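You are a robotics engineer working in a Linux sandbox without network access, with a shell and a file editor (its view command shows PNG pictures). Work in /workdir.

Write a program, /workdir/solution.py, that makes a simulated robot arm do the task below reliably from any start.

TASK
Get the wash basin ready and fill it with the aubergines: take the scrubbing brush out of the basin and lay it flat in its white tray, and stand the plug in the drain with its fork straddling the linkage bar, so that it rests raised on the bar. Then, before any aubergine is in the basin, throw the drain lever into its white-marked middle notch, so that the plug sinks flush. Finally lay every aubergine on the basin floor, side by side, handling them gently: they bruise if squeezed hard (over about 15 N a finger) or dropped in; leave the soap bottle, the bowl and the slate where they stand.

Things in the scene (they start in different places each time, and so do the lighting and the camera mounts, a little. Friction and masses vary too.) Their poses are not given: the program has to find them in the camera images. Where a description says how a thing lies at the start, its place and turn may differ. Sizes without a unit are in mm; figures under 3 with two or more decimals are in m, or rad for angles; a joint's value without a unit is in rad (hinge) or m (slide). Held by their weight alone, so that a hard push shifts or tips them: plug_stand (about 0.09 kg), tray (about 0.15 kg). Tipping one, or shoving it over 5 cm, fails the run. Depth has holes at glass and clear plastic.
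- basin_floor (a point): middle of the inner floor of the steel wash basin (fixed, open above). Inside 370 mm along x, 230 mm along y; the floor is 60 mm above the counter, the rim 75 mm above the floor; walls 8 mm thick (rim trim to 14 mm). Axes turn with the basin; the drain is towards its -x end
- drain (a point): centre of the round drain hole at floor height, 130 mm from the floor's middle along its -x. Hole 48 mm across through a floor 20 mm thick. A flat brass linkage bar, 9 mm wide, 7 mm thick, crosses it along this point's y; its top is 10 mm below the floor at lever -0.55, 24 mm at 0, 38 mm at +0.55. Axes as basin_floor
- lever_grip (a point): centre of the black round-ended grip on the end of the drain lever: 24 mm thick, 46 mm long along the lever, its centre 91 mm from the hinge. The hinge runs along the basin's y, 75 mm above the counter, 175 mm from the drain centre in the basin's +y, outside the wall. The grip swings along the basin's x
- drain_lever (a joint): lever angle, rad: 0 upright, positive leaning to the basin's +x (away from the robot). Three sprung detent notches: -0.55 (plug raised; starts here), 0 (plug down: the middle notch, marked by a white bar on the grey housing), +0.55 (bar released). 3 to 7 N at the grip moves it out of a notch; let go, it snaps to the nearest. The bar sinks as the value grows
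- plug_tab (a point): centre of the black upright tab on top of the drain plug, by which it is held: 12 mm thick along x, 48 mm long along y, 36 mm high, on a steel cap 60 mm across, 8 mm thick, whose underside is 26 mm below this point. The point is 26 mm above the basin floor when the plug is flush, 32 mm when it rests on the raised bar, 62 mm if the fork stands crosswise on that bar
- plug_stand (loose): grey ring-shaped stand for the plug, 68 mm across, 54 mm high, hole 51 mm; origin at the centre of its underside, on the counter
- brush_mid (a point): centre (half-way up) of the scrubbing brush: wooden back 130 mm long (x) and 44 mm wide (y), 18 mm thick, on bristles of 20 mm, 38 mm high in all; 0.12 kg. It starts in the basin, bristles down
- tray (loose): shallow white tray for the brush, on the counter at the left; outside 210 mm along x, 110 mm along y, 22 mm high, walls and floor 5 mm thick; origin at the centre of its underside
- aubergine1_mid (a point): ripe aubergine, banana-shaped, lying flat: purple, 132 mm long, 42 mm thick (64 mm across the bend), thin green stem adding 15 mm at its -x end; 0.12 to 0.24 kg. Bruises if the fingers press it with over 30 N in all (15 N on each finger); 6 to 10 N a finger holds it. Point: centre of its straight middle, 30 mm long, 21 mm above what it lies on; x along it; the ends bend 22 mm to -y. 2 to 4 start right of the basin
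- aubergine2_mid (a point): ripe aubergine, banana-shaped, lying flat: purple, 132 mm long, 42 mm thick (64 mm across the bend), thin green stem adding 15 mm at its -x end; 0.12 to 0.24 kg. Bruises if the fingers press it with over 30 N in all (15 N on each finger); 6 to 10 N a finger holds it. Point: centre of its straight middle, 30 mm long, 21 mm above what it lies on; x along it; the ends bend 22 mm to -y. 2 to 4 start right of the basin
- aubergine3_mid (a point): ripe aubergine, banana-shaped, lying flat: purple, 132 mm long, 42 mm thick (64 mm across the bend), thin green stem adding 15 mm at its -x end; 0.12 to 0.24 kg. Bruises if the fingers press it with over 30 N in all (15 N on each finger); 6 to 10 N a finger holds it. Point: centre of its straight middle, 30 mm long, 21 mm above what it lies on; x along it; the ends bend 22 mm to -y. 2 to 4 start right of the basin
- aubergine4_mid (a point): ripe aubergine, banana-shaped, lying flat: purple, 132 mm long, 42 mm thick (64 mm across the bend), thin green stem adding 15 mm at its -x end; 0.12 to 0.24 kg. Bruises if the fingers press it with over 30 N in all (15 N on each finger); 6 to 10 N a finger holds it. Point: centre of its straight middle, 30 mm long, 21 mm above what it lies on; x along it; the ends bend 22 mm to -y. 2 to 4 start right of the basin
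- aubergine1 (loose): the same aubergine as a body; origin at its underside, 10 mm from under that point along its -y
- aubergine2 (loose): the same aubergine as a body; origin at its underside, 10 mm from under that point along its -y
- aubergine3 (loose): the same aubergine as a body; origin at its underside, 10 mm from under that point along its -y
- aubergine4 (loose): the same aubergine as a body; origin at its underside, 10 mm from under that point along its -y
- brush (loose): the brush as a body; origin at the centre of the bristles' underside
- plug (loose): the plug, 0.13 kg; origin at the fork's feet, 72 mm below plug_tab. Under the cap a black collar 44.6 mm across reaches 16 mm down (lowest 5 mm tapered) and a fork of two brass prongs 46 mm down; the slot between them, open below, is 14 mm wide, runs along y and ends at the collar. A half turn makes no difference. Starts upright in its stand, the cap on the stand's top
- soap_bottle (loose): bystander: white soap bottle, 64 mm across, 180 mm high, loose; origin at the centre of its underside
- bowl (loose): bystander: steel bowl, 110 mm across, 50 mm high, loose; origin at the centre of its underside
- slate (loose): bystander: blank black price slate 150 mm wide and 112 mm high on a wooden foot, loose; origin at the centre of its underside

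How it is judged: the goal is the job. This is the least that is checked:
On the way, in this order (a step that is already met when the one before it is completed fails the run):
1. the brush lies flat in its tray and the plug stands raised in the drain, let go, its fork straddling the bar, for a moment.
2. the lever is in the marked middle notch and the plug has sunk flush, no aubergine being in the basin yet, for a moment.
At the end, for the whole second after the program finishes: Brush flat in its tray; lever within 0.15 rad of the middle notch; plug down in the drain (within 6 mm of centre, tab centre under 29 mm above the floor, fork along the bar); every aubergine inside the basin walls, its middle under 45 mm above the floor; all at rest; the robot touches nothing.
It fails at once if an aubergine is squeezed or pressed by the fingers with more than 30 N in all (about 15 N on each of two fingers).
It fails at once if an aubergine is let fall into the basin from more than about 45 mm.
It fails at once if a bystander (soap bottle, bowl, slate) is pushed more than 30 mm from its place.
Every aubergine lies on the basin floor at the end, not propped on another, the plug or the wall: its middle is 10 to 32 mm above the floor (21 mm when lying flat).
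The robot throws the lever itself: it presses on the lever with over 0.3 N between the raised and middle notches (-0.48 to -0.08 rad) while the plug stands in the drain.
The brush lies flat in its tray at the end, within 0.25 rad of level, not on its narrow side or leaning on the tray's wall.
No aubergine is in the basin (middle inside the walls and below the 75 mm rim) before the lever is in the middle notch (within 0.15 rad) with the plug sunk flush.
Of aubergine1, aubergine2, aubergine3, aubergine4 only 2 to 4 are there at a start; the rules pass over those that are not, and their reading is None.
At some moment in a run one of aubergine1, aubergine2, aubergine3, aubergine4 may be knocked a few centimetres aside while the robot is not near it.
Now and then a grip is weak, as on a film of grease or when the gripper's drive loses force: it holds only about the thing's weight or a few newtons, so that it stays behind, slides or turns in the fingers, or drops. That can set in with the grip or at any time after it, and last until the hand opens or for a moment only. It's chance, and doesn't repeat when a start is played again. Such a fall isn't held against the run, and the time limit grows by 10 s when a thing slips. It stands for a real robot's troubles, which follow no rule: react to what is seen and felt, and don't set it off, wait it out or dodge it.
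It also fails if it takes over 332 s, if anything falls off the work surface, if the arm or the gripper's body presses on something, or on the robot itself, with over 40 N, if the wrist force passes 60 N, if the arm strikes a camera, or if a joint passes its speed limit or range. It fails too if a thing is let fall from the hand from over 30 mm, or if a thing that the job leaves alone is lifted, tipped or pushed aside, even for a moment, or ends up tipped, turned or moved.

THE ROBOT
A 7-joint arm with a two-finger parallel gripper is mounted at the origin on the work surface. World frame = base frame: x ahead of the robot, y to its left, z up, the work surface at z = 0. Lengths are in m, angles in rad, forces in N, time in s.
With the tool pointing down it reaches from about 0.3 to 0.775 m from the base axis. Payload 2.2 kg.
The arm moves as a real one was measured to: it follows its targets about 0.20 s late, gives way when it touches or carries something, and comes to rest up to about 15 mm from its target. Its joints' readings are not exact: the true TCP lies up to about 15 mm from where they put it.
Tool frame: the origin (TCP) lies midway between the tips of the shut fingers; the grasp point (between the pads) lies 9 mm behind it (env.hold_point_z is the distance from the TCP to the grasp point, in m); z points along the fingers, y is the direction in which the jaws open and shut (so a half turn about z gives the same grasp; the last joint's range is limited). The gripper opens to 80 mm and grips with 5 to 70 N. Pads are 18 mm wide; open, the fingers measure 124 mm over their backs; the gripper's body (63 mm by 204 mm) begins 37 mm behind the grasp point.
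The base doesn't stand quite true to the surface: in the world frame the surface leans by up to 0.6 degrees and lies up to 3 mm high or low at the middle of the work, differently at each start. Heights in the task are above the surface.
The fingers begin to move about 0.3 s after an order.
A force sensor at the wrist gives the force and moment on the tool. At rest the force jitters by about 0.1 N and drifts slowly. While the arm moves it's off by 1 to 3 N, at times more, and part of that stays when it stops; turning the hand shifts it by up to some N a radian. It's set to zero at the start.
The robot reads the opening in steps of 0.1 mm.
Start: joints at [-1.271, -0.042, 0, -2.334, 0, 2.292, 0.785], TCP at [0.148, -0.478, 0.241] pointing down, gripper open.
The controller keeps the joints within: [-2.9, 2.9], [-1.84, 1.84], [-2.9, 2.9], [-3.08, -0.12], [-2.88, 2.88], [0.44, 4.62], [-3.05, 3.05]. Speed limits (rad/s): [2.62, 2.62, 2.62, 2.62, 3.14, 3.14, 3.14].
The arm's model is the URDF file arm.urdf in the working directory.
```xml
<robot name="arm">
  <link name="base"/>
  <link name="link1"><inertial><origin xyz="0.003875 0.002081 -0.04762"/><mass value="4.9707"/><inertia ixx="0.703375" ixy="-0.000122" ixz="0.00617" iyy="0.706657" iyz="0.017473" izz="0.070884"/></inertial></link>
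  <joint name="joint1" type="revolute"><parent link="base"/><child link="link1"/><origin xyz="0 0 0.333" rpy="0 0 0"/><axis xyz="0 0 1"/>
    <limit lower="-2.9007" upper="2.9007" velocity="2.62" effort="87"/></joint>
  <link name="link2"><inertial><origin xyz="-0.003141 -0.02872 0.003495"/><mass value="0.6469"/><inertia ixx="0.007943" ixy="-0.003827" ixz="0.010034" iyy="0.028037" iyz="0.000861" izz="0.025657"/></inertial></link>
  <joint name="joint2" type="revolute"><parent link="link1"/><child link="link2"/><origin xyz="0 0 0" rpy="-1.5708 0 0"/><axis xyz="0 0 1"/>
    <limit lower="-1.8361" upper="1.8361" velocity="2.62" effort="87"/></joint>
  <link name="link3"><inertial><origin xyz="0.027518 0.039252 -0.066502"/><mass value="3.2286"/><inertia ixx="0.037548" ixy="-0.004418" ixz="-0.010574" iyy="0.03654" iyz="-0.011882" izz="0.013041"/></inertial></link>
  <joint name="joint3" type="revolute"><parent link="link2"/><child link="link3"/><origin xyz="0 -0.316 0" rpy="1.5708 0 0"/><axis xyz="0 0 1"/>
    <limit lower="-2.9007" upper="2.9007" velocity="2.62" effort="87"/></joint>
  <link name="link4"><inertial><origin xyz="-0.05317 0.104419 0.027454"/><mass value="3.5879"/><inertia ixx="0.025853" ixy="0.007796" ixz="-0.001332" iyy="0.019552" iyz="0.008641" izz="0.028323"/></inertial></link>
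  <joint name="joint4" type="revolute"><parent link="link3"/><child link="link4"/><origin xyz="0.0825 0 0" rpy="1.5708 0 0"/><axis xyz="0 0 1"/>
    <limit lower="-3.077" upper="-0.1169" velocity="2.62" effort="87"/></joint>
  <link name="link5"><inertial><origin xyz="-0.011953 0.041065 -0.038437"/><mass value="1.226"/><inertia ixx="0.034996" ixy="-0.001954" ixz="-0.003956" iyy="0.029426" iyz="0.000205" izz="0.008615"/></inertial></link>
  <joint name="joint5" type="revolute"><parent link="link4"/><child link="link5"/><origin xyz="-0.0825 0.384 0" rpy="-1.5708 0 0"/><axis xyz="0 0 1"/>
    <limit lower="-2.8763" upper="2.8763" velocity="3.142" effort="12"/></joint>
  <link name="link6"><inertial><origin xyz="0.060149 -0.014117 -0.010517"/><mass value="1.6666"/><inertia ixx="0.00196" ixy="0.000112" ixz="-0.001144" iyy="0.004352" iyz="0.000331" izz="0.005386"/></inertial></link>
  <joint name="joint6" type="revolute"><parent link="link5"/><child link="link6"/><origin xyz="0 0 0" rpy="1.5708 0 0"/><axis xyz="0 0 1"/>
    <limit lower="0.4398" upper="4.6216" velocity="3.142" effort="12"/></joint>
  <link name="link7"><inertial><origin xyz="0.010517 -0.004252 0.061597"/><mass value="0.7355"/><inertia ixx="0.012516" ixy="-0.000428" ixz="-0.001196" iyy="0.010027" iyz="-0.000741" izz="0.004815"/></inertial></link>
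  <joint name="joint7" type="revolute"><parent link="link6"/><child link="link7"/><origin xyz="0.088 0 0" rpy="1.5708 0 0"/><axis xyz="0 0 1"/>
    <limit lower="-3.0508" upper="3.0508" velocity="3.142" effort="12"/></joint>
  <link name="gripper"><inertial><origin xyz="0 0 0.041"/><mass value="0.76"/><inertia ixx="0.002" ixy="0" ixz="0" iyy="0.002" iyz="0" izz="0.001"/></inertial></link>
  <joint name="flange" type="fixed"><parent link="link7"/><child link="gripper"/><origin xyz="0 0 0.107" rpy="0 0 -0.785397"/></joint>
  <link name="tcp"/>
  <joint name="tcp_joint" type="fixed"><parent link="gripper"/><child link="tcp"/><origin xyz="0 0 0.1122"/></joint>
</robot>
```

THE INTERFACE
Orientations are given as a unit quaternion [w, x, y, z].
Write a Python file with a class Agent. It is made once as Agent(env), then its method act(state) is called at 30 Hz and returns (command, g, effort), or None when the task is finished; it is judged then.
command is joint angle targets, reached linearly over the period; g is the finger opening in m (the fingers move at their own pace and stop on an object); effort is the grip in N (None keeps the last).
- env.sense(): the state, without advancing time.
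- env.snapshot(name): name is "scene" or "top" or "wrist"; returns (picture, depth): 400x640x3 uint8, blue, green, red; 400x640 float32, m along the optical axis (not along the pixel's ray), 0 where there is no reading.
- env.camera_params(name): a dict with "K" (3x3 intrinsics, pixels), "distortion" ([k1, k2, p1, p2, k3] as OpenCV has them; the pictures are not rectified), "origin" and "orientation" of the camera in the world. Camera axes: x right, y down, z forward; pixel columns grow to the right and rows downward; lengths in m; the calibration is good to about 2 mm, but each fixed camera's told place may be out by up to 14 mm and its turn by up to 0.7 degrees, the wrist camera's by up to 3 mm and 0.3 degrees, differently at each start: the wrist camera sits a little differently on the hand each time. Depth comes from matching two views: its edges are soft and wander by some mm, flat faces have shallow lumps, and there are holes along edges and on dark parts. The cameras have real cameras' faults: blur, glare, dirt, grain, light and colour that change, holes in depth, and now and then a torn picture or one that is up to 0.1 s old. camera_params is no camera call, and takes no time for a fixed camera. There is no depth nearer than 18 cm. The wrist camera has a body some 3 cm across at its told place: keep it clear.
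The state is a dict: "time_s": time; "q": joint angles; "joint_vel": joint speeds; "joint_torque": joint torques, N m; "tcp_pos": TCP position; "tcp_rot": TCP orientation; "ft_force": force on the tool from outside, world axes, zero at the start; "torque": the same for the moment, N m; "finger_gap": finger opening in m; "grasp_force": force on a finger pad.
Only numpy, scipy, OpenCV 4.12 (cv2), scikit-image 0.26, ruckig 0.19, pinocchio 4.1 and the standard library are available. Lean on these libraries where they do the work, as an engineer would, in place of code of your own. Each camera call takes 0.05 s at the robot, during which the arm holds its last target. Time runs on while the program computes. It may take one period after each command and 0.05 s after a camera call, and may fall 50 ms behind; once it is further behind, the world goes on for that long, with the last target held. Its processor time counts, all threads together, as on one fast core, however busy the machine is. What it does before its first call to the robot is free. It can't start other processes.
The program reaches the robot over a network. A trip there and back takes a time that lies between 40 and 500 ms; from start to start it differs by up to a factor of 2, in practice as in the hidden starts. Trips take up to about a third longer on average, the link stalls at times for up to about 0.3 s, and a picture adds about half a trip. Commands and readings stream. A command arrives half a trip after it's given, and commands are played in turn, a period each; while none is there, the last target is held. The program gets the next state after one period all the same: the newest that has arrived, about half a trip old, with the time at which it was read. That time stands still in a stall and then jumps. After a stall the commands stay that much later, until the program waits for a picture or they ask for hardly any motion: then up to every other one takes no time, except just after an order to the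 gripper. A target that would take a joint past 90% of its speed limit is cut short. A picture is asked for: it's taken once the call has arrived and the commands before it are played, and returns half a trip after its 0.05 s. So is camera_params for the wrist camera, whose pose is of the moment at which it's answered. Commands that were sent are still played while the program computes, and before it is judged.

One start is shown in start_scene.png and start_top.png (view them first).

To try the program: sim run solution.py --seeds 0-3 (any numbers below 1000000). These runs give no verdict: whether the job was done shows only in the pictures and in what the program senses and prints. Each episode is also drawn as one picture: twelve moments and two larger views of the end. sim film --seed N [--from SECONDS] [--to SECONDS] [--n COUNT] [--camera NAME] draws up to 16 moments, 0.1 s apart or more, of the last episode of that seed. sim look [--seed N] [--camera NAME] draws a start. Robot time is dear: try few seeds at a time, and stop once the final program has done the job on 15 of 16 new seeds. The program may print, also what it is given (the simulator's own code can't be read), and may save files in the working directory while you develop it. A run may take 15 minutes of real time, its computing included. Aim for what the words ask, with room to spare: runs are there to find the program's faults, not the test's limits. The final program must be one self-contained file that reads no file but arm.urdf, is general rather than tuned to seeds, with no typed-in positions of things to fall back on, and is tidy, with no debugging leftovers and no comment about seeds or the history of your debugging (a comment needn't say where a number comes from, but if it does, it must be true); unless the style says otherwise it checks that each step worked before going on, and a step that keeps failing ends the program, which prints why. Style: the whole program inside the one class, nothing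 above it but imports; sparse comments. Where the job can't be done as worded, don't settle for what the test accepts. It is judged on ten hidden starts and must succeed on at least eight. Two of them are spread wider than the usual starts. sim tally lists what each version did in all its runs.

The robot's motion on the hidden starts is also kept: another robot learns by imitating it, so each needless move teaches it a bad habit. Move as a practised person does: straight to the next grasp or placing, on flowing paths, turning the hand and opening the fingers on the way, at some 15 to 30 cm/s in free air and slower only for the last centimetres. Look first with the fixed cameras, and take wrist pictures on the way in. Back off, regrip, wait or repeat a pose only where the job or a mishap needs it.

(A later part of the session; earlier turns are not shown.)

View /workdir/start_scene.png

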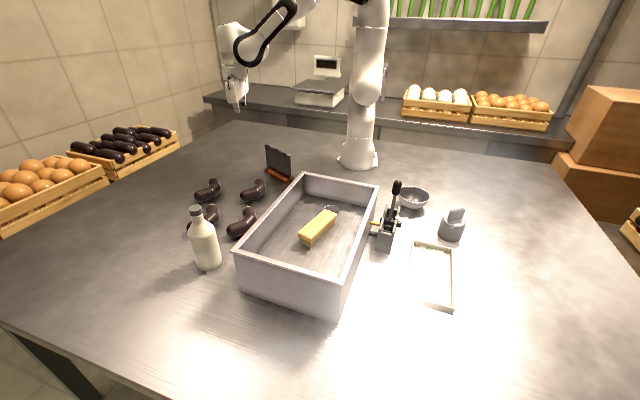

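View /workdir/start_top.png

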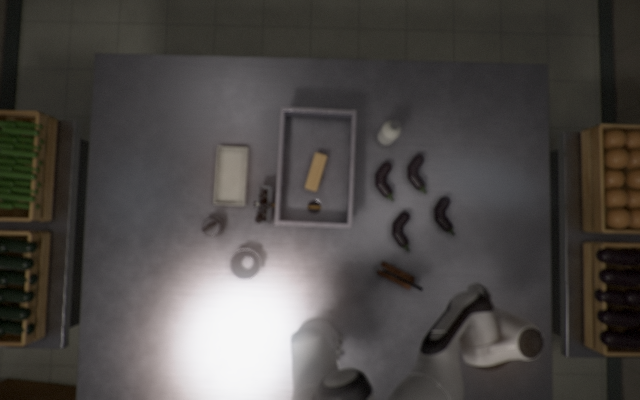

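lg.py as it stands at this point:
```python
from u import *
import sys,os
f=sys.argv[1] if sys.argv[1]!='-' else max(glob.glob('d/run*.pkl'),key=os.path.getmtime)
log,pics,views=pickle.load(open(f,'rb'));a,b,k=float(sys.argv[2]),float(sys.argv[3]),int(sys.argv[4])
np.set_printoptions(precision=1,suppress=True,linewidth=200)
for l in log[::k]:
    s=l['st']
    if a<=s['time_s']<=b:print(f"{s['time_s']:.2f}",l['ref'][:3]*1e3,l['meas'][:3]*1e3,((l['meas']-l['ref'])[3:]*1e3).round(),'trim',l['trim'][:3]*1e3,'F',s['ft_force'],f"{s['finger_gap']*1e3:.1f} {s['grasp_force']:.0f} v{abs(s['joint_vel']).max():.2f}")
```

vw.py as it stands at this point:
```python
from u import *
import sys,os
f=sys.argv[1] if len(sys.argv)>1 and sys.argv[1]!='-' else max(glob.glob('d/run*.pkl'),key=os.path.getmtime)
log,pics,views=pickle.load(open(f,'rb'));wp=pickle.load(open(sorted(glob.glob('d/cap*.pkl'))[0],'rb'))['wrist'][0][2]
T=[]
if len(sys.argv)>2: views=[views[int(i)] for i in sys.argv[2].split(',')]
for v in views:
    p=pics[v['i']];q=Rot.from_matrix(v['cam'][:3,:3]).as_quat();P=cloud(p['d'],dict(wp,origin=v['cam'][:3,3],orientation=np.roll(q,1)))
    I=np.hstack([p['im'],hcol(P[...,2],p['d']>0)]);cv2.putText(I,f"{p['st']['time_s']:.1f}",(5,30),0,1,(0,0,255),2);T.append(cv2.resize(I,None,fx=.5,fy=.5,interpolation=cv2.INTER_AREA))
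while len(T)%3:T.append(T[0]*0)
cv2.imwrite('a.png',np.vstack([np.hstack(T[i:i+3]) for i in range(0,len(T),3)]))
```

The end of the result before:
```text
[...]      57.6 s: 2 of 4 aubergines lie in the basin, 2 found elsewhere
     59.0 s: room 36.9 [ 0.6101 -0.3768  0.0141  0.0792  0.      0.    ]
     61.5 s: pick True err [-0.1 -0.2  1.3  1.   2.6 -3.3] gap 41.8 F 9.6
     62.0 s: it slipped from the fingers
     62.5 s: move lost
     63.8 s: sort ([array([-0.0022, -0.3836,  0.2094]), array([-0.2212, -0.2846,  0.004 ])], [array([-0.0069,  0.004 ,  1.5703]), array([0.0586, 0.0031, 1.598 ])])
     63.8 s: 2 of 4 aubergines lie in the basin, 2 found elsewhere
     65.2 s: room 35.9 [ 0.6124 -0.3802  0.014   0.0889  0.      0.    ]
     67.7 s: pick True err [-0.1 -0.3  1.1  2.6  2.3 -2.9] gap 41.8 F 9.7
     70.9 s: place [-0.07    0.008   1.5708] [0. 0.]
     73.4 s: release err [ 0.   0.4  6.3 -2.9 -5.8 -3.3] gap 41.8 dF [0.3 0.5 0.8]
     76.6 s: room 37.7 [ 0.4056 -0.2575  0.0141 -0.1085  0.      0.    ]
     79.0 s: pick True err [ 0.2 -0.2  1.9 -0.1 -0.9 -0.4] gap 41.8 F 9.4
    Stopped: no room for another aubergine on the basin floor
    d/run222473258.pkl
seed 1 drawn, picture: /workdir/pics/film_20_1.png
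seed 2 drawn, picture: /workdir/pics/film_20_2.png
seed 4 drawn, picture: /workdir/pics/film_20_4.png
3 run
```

```bash
cd /workdir; python3 lg.py d/run222472890.pkl 54.0 55.4 1; python3 lg.py d/run222472890.pkl 67.3 69 2;  python3 lg.py d/run222472890.pkl 72 74.5 3; python3 vw.py d/run222438407.pkl 6,7,8,9,10,11; cp a.png b.png;  python3 vw.py d/run222472890.pkl 6,8,9,10,11,12,13,14,16; python3 -c "
import cv2,numpy as np;cv2.imwrite('a.png',np.vstack([cv2.imread('b.png'),cv2.imread('a.png')]))"
```

View /workdir/a.png

```text
54.01 [ 368.2 -372.7   14. ] [ 368.3 -372.9   15.4] [ 0. -0. -1.] trim [ 1.6 -0.9  2.9] F [0.4 1.6 0.5] 66.0 0 v0.00
54.04 [ 368.2 -372.7   14. ] [ 368.3 -372.9   15.4] [ 0. -0. -1.] trim [ 1.6 -0.9  2.9] F [0.5 1.4 0.4] 66.0 0 v0.00
54.07 [ 368.2 -372.7   14. ] [ 368.3 -372.9   15.4] [ 0. -0. -1.] trim [ 1.6 -0.9  2.9] F [0.6 1.6 0.3] 66.0 0 v0.00
54.10 [ 368.2 -372.7   14. ] [ 368.3 -372.9   15.4] [ 0. -0. -1.] trim [ 1.6 -0.9  2.9] F [0.4 1.5 0.1] 66.0 0 v0.00
54.14 [ 368.2 -372.7   14. ] [ 368.3 -372.9   15.4] [ 0. -0. -1.] trim [ 1.6 -0.9  2.8] F [0.6 1.4 0.5] 66.0 0 v0.00
54.17 [ 368.2 -372.7   14. ] [ 368.3 -372.9   15.4] [ 0. -0. -1.] trim [ 1.6 -0.9  2.8] F [0.5 1.4 0.2] 66.0 0 v0.00
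54.21 [ 368.2 -372.7   14. ] [ 368.3 -372.9   15.4] [ 0. -0. -1.] trim [ 1.6 -0.9  2.8] F [0.7 1.6 0.6] 66.0 0 v0.00
54.24 [ 368.2 -372.7   14. ] [ 368.3 -372.9   15.4] [ 0. -0. -1.] trim [ 1.6 -0.9  2.8] F [0.3 1.6 0.2] 66.0 0 v0.00
54.27 [ 368.2 -372.7   14. ] [ 368.3 -372.9   15.4] [ 0. -0. -1.] trim [ 1.6 -0.9  2.8] F [0.8 1.6 0.3] 65.7 0 v0.00
54.31 [ 368.2 -372.7   14. ] [ 368.3 -372.9   15.4] [ 0. -0. -1.] trim [ 1.6 -0.9  2.8] F [0.3 1.5 0.4] 63.8 0 v0.00
54.34 [ 368.2 -372.7   14. ] [ 368.3 -372.9   15.4] [ 0. -0. -1.] trim [ 1.6 -0.9  2.8] F [0.6 1.8 0.6] 61.2 0 v0.00
54.38 [ 368.2 -372.7   14. ] [ 368.3 -372.9   15.4] [ 1. -0. -1.] trim [ 1.6 -0.9  2.8] F [0.4 1.7 0.2] 58.3 0 v0.00
54.41 [ 368.2 -372.7   14. ] [ 368.3 -372.9   15.4] [ 1. -0. -1.] trim [ 1.6 -0.9  2.8] F [0.5 1.7 0.2] 55.1 0 v0.00
54.43 [ 368.2 -372.7   14. ] [ 368.3 -372.9   15.4] [ 0. -0. -1.] trim [ 1.6 -0.9  2.8] F [0.7 1.6 0.4] 52.8 0 v0.00
54.48 [ 368.2 -372.7   14. ] [ 368.3 -372.9   15.4] [ 0. -0. -1.] trim [ 1.6 -0.9  2.8] F [0.8 1.6 0.3] 48.6 0 v0.00
54.51 [ 368.2 -372.7   14. ] [ 368.3 -372.9   15.4] [ 0. -0. -1.] trim [ 1.6 -0.9  2.8] F [0.5 1.6 0.5] 45.3 0 v0.00
54.54 [ 368.2 -372.7   14. ] [ 368.3 -372.9   15.4] [ 0. -0. -1.] trim [ 1.6 -0.9  2.8] F [-0.4  2.4  0.4] 42.0 4 v0.03
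54.58 [ 368.2 -372.7   14. ] [ 368.3 -372.9   15.4] [ 0. -0. -1.] trim [ 1.6 -0.9  2.8] F [ 0.3  1.7 -0.3] 41.8 9 v0.01
54.61 [ 368.2 -372.7   14. ] [ 368.3 -372.9   15.4] [ 0. -0. -1.] trim [ 1.6 -0.9  2.8] F [ 0.1  1.4 -0.2] 41.8 9 v0.00
54.64 [ 368.2 -372.7   14.1] [ 368.3 -372.9   15.4] [ 0. -0. -1.] trim [ 1.6 -0.9  2.7] F [0.6 1.5 0.1] 41.8 9 v0.00
54.67 [ 368.2 -372.7   14.4] [ 368.3 -372.9   15.4] [ 0. -0. -1.] trim [ 1.6 -0.8  2.6] F [0.3 1.6 0.1] 41.8 9 v0.00
54.71 [ 368.2 -372.7   15. ] [ 368.3 -372.9   15.4] [ 1. -0. -1.] trim [ 1.6 -0.8  2.5] F [-0.1  1.7  0.1] 41.7 10 v0.00
54.74 [ 368.2 -372.7   16.1] [ 368.3 -372.9   15.4] [ 0. -0. -1.] trim [ 1.6 -0.8  2.4] F [0.2 1.4 0.2] 41.8 10 v0.00
54.77 [ 368.2 -372.7   17.6] [ 368.3 -372.9   15.4] [ 1. -0. -1.] trim [ 1.6 -0.8  2.4] F [0.2 1.6 0.2] 41.8 10 v0.00
54.81 [ 368.2 -372.7   19.7] [ 368.3 -372.9   15.4] [ 0. -0. -1.] trim [ 1.6 -0.8  2.4] F [0.1 1.4 0.1] 41.8 10 v0.00
54.84 [ 368.2 -372.7   22.2] [ 368.3 -372.9   15.4] [ 0. -0. -1.] trim [ 1.6 -0.8  2.4] F [ 0.2  1.6 -0. ] 41.8 10 v0.00
54.88 [ 368.2 -372.7   25.3] [ 368.3 -372.9   15.5] [ 0. -0. -1.] trim [ 1.6 -0.8  2.4] F [ 0.   1.5 -0.9] 41.8 10 v0.01
54.90 [ 368.2 -372.7   28.9] [ 368.4 -373.    15.7] [ 0. -1. -1.] trim [ 1.6 -0.7  2.4] F [ 0.   1.7 -1.2] 41.7 10 v0.02
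54.94 [ 368.2 -372.7   33.1] [ 368.7 -373.2   16.4] [ 0. -2. -2.] trim [ 1.5 -0.7  2.4] F [ 0.3  1.5 -1.5] 41.7 10 v0.06
54.98 [ 368.2 -372.7   37.7] [ 369.  -373.4   17.5] [ 0. -3. -2.] trim [ 1.5 -0.7  2.4] F [ 0.3  1.6 -1.8] 41.7 10 v0.10
55.00 [ 368.2 -372.7   42.7] [ 369.3 -373.5   18.7] [ 0. -4. -2.] trim [ 1.4 -0.6  2.4] F [ 0.5  1.9 -1.4] 41.7 10 v0.13
55.04 [ 368.2 -372.7   48.1] [ 369.6 -373.7   21.4] [-0. -5. -2.] trim [ 1.4 -0.6  2.4] F [-0.1  2.3 -0.2] 41.5 10 v0.19
55.08 [ 368.2 -372.7   53.7] [ 369.9 -373.8   24.3] [-1. -7. -2.] trim [ 1.3 -0.5  2.4] F [-1.   3.   1.6] 40.9 10 v0.25
55.11 [ 368.2 -372.7   59.3] [ 370.4 -374.    28.2] [-1. -9. -1.] trim [ 1.2 -0.5  2.4] F [-1.   3.3  4.5] 38.6 10 v0.33
55.14 [ 368.2 -372.7   65. ] [ 371.2 -374.2   33.2] [ -2. -12.  -1.] trim [ 1.1 -0.4  2.4] F [0.6 3.1 3.4] 33.2 4 v0.42
55.17 [ 368.2 -372.7   70.6] [ 371.8 -374.3   37.5] [ -2. -14.  -1.] trim [ 0.9 -0.3  2.4] F [ 0.2  1.6 -0.5] 28.1 0 v0.43
55.21 [ 368.2 -372.7   75.9] [ 372.5 -374.5   44.7] [ -2. -16.  -1.] trim [ 0.8 -0.3  2.4] F [ 0.4  1.5 -0.4] 19.9 0 v0.44
55.24 [ 368.2 -372.7   81. ] [ 372.8 -374.6   50.5] [ -2. -17.  -1.] trim [ 0.6 -0.2  2.4] F [ 1.1  1.7 -0.8] 13.2 0 v0.45
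55.27 [ 368.2 -372.7   85.6] [ 372.8 -374.7   56.4] [ -2. -18.  -0.] trim [ 0.4 -0.1  2.4] F [1.2 2.3 0.7] 6.9 0 v0.45
55.31 [ 368.2 -372.7   89.7] [ 372.7 -374.7   62.2] [ -2. -18.  -0.] trim [ 0.2 -0.   2.4] F [1.1 2.  0.5] 3.4 0 v0.45
55.34 [ 368.2 -372.7   93.3] [ 372.5 -374.7   67.8] [ -2. -18.  -0.] trim [0.1 0.  2.4] F [1.2 1.3 0.9] 1.7 0 v0.44
55.38 [ 368.2 -372.7   96.4] [ 372.2 -374.5   73.2] [ -2. -17.   0.] trim [-0.1  0.1  2.4] F [0.8 1.7 0.7] 0.8 0 v0.41
55.39 [ 368.2 -372.7   99. ] [ 372.  -374.4   75.8] [ -2. -16.   1.] trim [-0.3  0.2  2.4] F [0.2 1.6 1. ] 0.6 0 v0.40
67.32 [ 370.3 -376.5   14. ] [ 370.4 -376.9   15.1] [ 0.  1. -2.] trim [ 1.7 -0.9  2.6] F [0.2 1.7 0.2] 61.9 0 v0.01
67.38 [ 370.3 -376.5   14. ] [ 370.4 -376.9   15.1] [ 0.  1. -2.] trim [ 1.7 -0.9  2.6] F [0.6 1.5 0.5] 56.7 0 v0.00
67.45 [ 370.3 -376.5   14. ] [ 370.4 -376.9   15.1] [ 0.  1. -2.] trim [ 1.7 -0.9  2.6] F [0.5 1.5 0.2] 49.5 0 v0.00
67.52 [ 370.3 -376.5   14. ] [ 370.4 -376.9   15.1] [ 0.  1. -2.] trim [ 1.7 -0.9  2.6] F [0.1 2.6 0. ] 42.8 0 v0.03
67.58 [ 370.3 -376.5   14. ] [ 370.5 -376.9   15.1] [ 0.  1. -2.] trim [ 1.7 -0.9  2.6] F [0.  1.6 0.1] 41.8 10 v0.00
67.65 [ 370.3 -376.5   14.1] [ 370.5 -376.9   15.1] [ 0.  1. -2.] trim [ 1.7 -0.8  2.5] F [0.5 1.6 0.2] 41.8 10 v0.00
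67.72 [ 370.3 -376.5   15. ] [ 370.5 -376.9   15.1] [ 0.  1. -2.] trim [ 1.7 -0.8  2.3] F [0.2 1.8 0.3] 41.8 10 v0.00
67.78 [ 370.3 -376.5   17.6] [ 370.5 -376.9   15.1] [ 0.  1. -2.] trim [ 1.6 -0.8  2.3] F [ 0.6  1.6 -0. ] 41.8 10 v0.00
67.85 [ 370.3 -376.5   22.2] [ 370.5 -376.8   15.1] [ 0.  1. -2.] trim [ 1.6 -0.7  2.3] F [0.7 1.7 0. ] 41.8 10 v0.00
67.92 [ 370.3 -376.5   28.9] [ 370.6 -377.    15.3] [ 0.  0. -2.] trim [ 1.6 -0.7  2.3] F [ 0.6  1.5 -1.8] 41.8 10 v0.02
67.97 [ 370.3 -376.5   37.7] [ 370.8 -377.2   16.4] [ 0. -0. -3.] trim [ 1.5 -0.6  2.3] F [ 0.2  1.4 -2.5] 41.8 10 v0.07
68.05 [ 370.3 -376.5   48.1] [ 371.2 -377.4   20. ] [ 0. -1. -3.] trim [ 1.5 -0.5  2.3] F [ 0.8  2.1 -2.2] 41.8 10 v0.17
68.11 [ 370.3 -376.5   59.3] [ 371.5 -377.5   24.8] [ 0. -2. -3.] trim [ 1.4 -0.4  2.3] F [ 1.1  1.4 -2.6] 41.8 10 v0.25
68.17 [ 370.3 -376.5   70.7] [ 372.  -377.7   32.6] [-0. -3. -3.] trim [ 1.2 -0.3  2.3] F [ 1.1  2.2 -2.7] 41.8 10 v0.35
68.24 [ 370.7 -375.9   81.7] [ 372.4 -377.8   42.6] [-2. -5. -2.] trim [ 1.1 -0.2  2.3] F [ 1.1  1.2 -1.8] 41.8 10 v0.42
68.32 [ 372.1 -373.7   91.9] [ 372.9 -377.8   55.5] [-10.  -6.  -1.] trim [ 0.9 -0.1  2.3] F [ 1.1  1.6 -3. ] 41.8 10 v0.45
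68.38 [ 375.1 -368.9  100.9] [ 373.1 -377.7   67.4] [-27.  -7.   1.] trim [ 0.6 -0.   2.3] F [ 1.1  2.1 -2.6] 41.8 10 v0.44
68.45 [ 379.9 -361.5  108.5] [ 373.3 -377.3   79. ] [-53.  -8.   2.] trim [0.4 0.1 2.3] F [ 0.7  1.6 -2.1] 41.8 10 v0.43
68.51 [ 386.4 -351.3  114.8] [ 373.9 -375.8   88.4] [-85.  -9.   4.] trim [0.2 0.1 2.3] F [ 0.4  1.1 -1.3] 41.8 10 v0.40
68.58 [ 394.5 -338.6  119.9] [ 376.6 -370.8   99. ] [-115.  -10.    5.] trim [0.1 0.2 2.3] F [-0.4  0.  -0.6] 41.8 10 v0.36
68.65 [ 403.6 -324.3  124.1] [ 381.  -363.1  106.7] [-137.  -10.    7.] trim [-0.1  0.2  2.3] F [-1.2  1.4 -1.2] 41.8 10 v0.32
68.70 [ 413.1 -309.5  128.1] [ 385.5 -355.4  111.6] [-162.   -9.    7.] trim [-0.2  0.2  2.3] F [-0.  -0.7 -0.8] 41.8 10 v0.29
68.78 [ 422.5 -294.7  132.1] [ 395.4 -339.1  118. ] [-157.   -9.    8.] trim [-0.2  0.2  2.4] F [-0.6  0.7 -0.5] 41.8 10 v0.24
68.85 [ 431.9 -279.9  136.1] [ 404.7 -323.8  122. ] [-157.   -8.    8.] trim [-0.3  0.2  2.5] F [-0.5  1.3 -0.8] 41.8 10 v0.27
68.91 [ 441.4 -265.1  140.1] [ 413.2 -309.9  125.3] [-162.   -8.    8.] trim [-0.3  0.2  2.6] F [ 0.8  2.1 -2.2] 41.8 10 v0.27
68.98 [ 450.8 -250.3  144.1] [ 424.  -292.5  129.7] [-154.   -8.    7.] trim [-0.4  0.2  2.7] F [-0.1  3.1 -2.4] 41.8 10 v0.26
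72.07 [581.3 108.8 199.1] [617.3 110.5 206.9] [ 2. 13.  8.] trim [ 0.7 -0.2  5.1] F [-1.   2.3 -1.5] 41.8 10 v0.75
72.17 [565.  107.7 194.3] [600.6 109.5 202.6] [ 1. 12.  8.] trim [ 0.7 -0.2  5.4] F [-1.5  2.7 -1.8] 41.8 10 v0.72
72.27 [548.8 106.5 189.5] [584.1 108.4 198.4] [ 0. 11.  7.] trim [ 0.6 -0.1  5.5] F [-1.8  3.1 -2.1] 41.8 10 v0.65
72.37 [532.5 105.4 184.7] [569.  107.1 194.8] [-0. 11.  7.] trim [ 0.6 -0.   5.6] F [-1.7  1.7 -2.5] 41.8 10 v0.61
72.47 [517.5 104.4 178.9] [553.9 105.9 190.8] [-0. 10.  6.] trim [0.5 0.1 5.7] F [-2.6  2.6 -1.6] 41.8 10 v0.61
72.57 [506.1 103.6 170.5] [538.1 104.8 186.2] [-0.  8.  5.] trim [0.5 0.2 5.7] F [-2.   2.8 -1.6] 41.8 10 v0.62
72.67 [499.2 103.1 158.7] [522.3 103.8 181.1] [-0.  6.  5.] trim [0.5 0.3 5.7] F [-1.2  2.7 -2.4] 41.8 10 v0.57
72.77 [496.5 102.9 143.7] [508.8 103.1 174. ] [-0.  5.  4.] trim [0.6 0.4 5.7] F [-2.3  3.4 -1.2] 41.8 10 v0.44
72.87 [496.2 102.9 127. ] [499.8 102.6 163.5] [1. 3. 3.] trim [0.7 0.5 5.6] F [-1.7  2.2 -1. ] 41.8 10 v0.39
72.97 [496.2 102.9 110.5] [494.9 102.5 150. ] [ 1. -1.  2.] trim [0.9 0.6 5.5] F [-1.6  1.8 -1.7] 41.8 10 v0.42
73.07 [496.2 102.9  96.6] [493.7 102.7 134. ] [-1. -7.  1.] trim [1.2 0.6 5.5] F [-1.9  2.5 -1.4] 41.8 10 v0.42
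73.16 [496.2 102.9  86.3] [494.  102.7 118.9] [-2. -9.  1.] trim [1.5 0.6 5.5] F [-2.4  2.8 -3. ] 41.8 10 v0.40
73.27 [496.2 102.9  79.4] [494.1 102.6 102.5] [-3. -9. -0.] trim [1.8 0.7 5.5] F [-1.   2.5 -3.2] 41.8 10 v0.34
73.37 [496.2 102.9  75.4] [494.5 102.7  91.1] [-3. -8. -1.] trim [2.2 0.7 5.5] F [-1.   2.4 -2.4] 41.8 10 v0.26
73.47 [496.2 102.9  72.9] [495.2 102.9  83.4] [-2. -6. -2.] trim [2.4 0.7 5.5] F [-1.4  2.8 -2. ] 41.8 10 v0.17
73.57 [496.2 102.9  71.5] [495.9 103.1  78.9] [-2. -5. -3.] trim [2.5 0.7 5.5] F [-1.8  2.7 -1.8] 41.8 10 v0.10
73.67 [496.2 102.9  71. ] [497.  103.3  77.6] [-1. -3. -5.] trim [2.4 0.7 5.5] F [-1.3  2.8 -1.5] 41.8 10 v0.03
73.69 [496.2 102.9  71. ] [497.2 103.3  77.5] [-1. -3. -5.] trim [2.4 0.6 5.5] F [-1.2  2.7 -1.4] 41.8 10 v0.03
73.86 [496.2 102.9  71. ] [497.5 103.3  77.4] [-0. -1. -6.] trim [2.4 0.6 5.5] F [-1.7  2.4  0.1] 41.8 10 v0.00
73.97 [496.2 102.9  71. ] [497.5 103.3  77.5] [-0. -1. -6.] trim [2.4 0.6 5.5] F [-1.5  2.3  0.5] 41.8 10 v0.00
74.06 [496.2 102.9  71. ] [497.5 103.3  77.5] [-0. -1. -6.] trim [2.4 0.6 5.5] F [-1.6  2.3  0.5] 41.8 10 v0.00
74.17 [496.2 102.9  71. ] [497.5 103.3  77.5] [-0. -1. -6.] trim [2.4 0.6 5.5] F [-1.6  2.4  0.6] 41.8 10 v0.00
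74.26 [496.2 102.9  71. ] [497.5 103.3  77.4] [-0. -1. -6.] trim [2.4 0.6 5.5] F [-1.3  2.3  0.1] 43.4 0 v0.00
74.36 [496.2 102.9  72.3] [497.5 103.3  77.4] [-0. -1. -6.] trim [2.1 0.5 4.5] F [-1.2  2.3  0.2] 48.8 0 v0.00
74.47 [496.2 102.9  78.3] [497.5 103.3  77.4] [-0. -1. -6.] trim [1.9 0.5 3.6] F [-1.5  2.4  0.2] 49.7 0 v0.00
```

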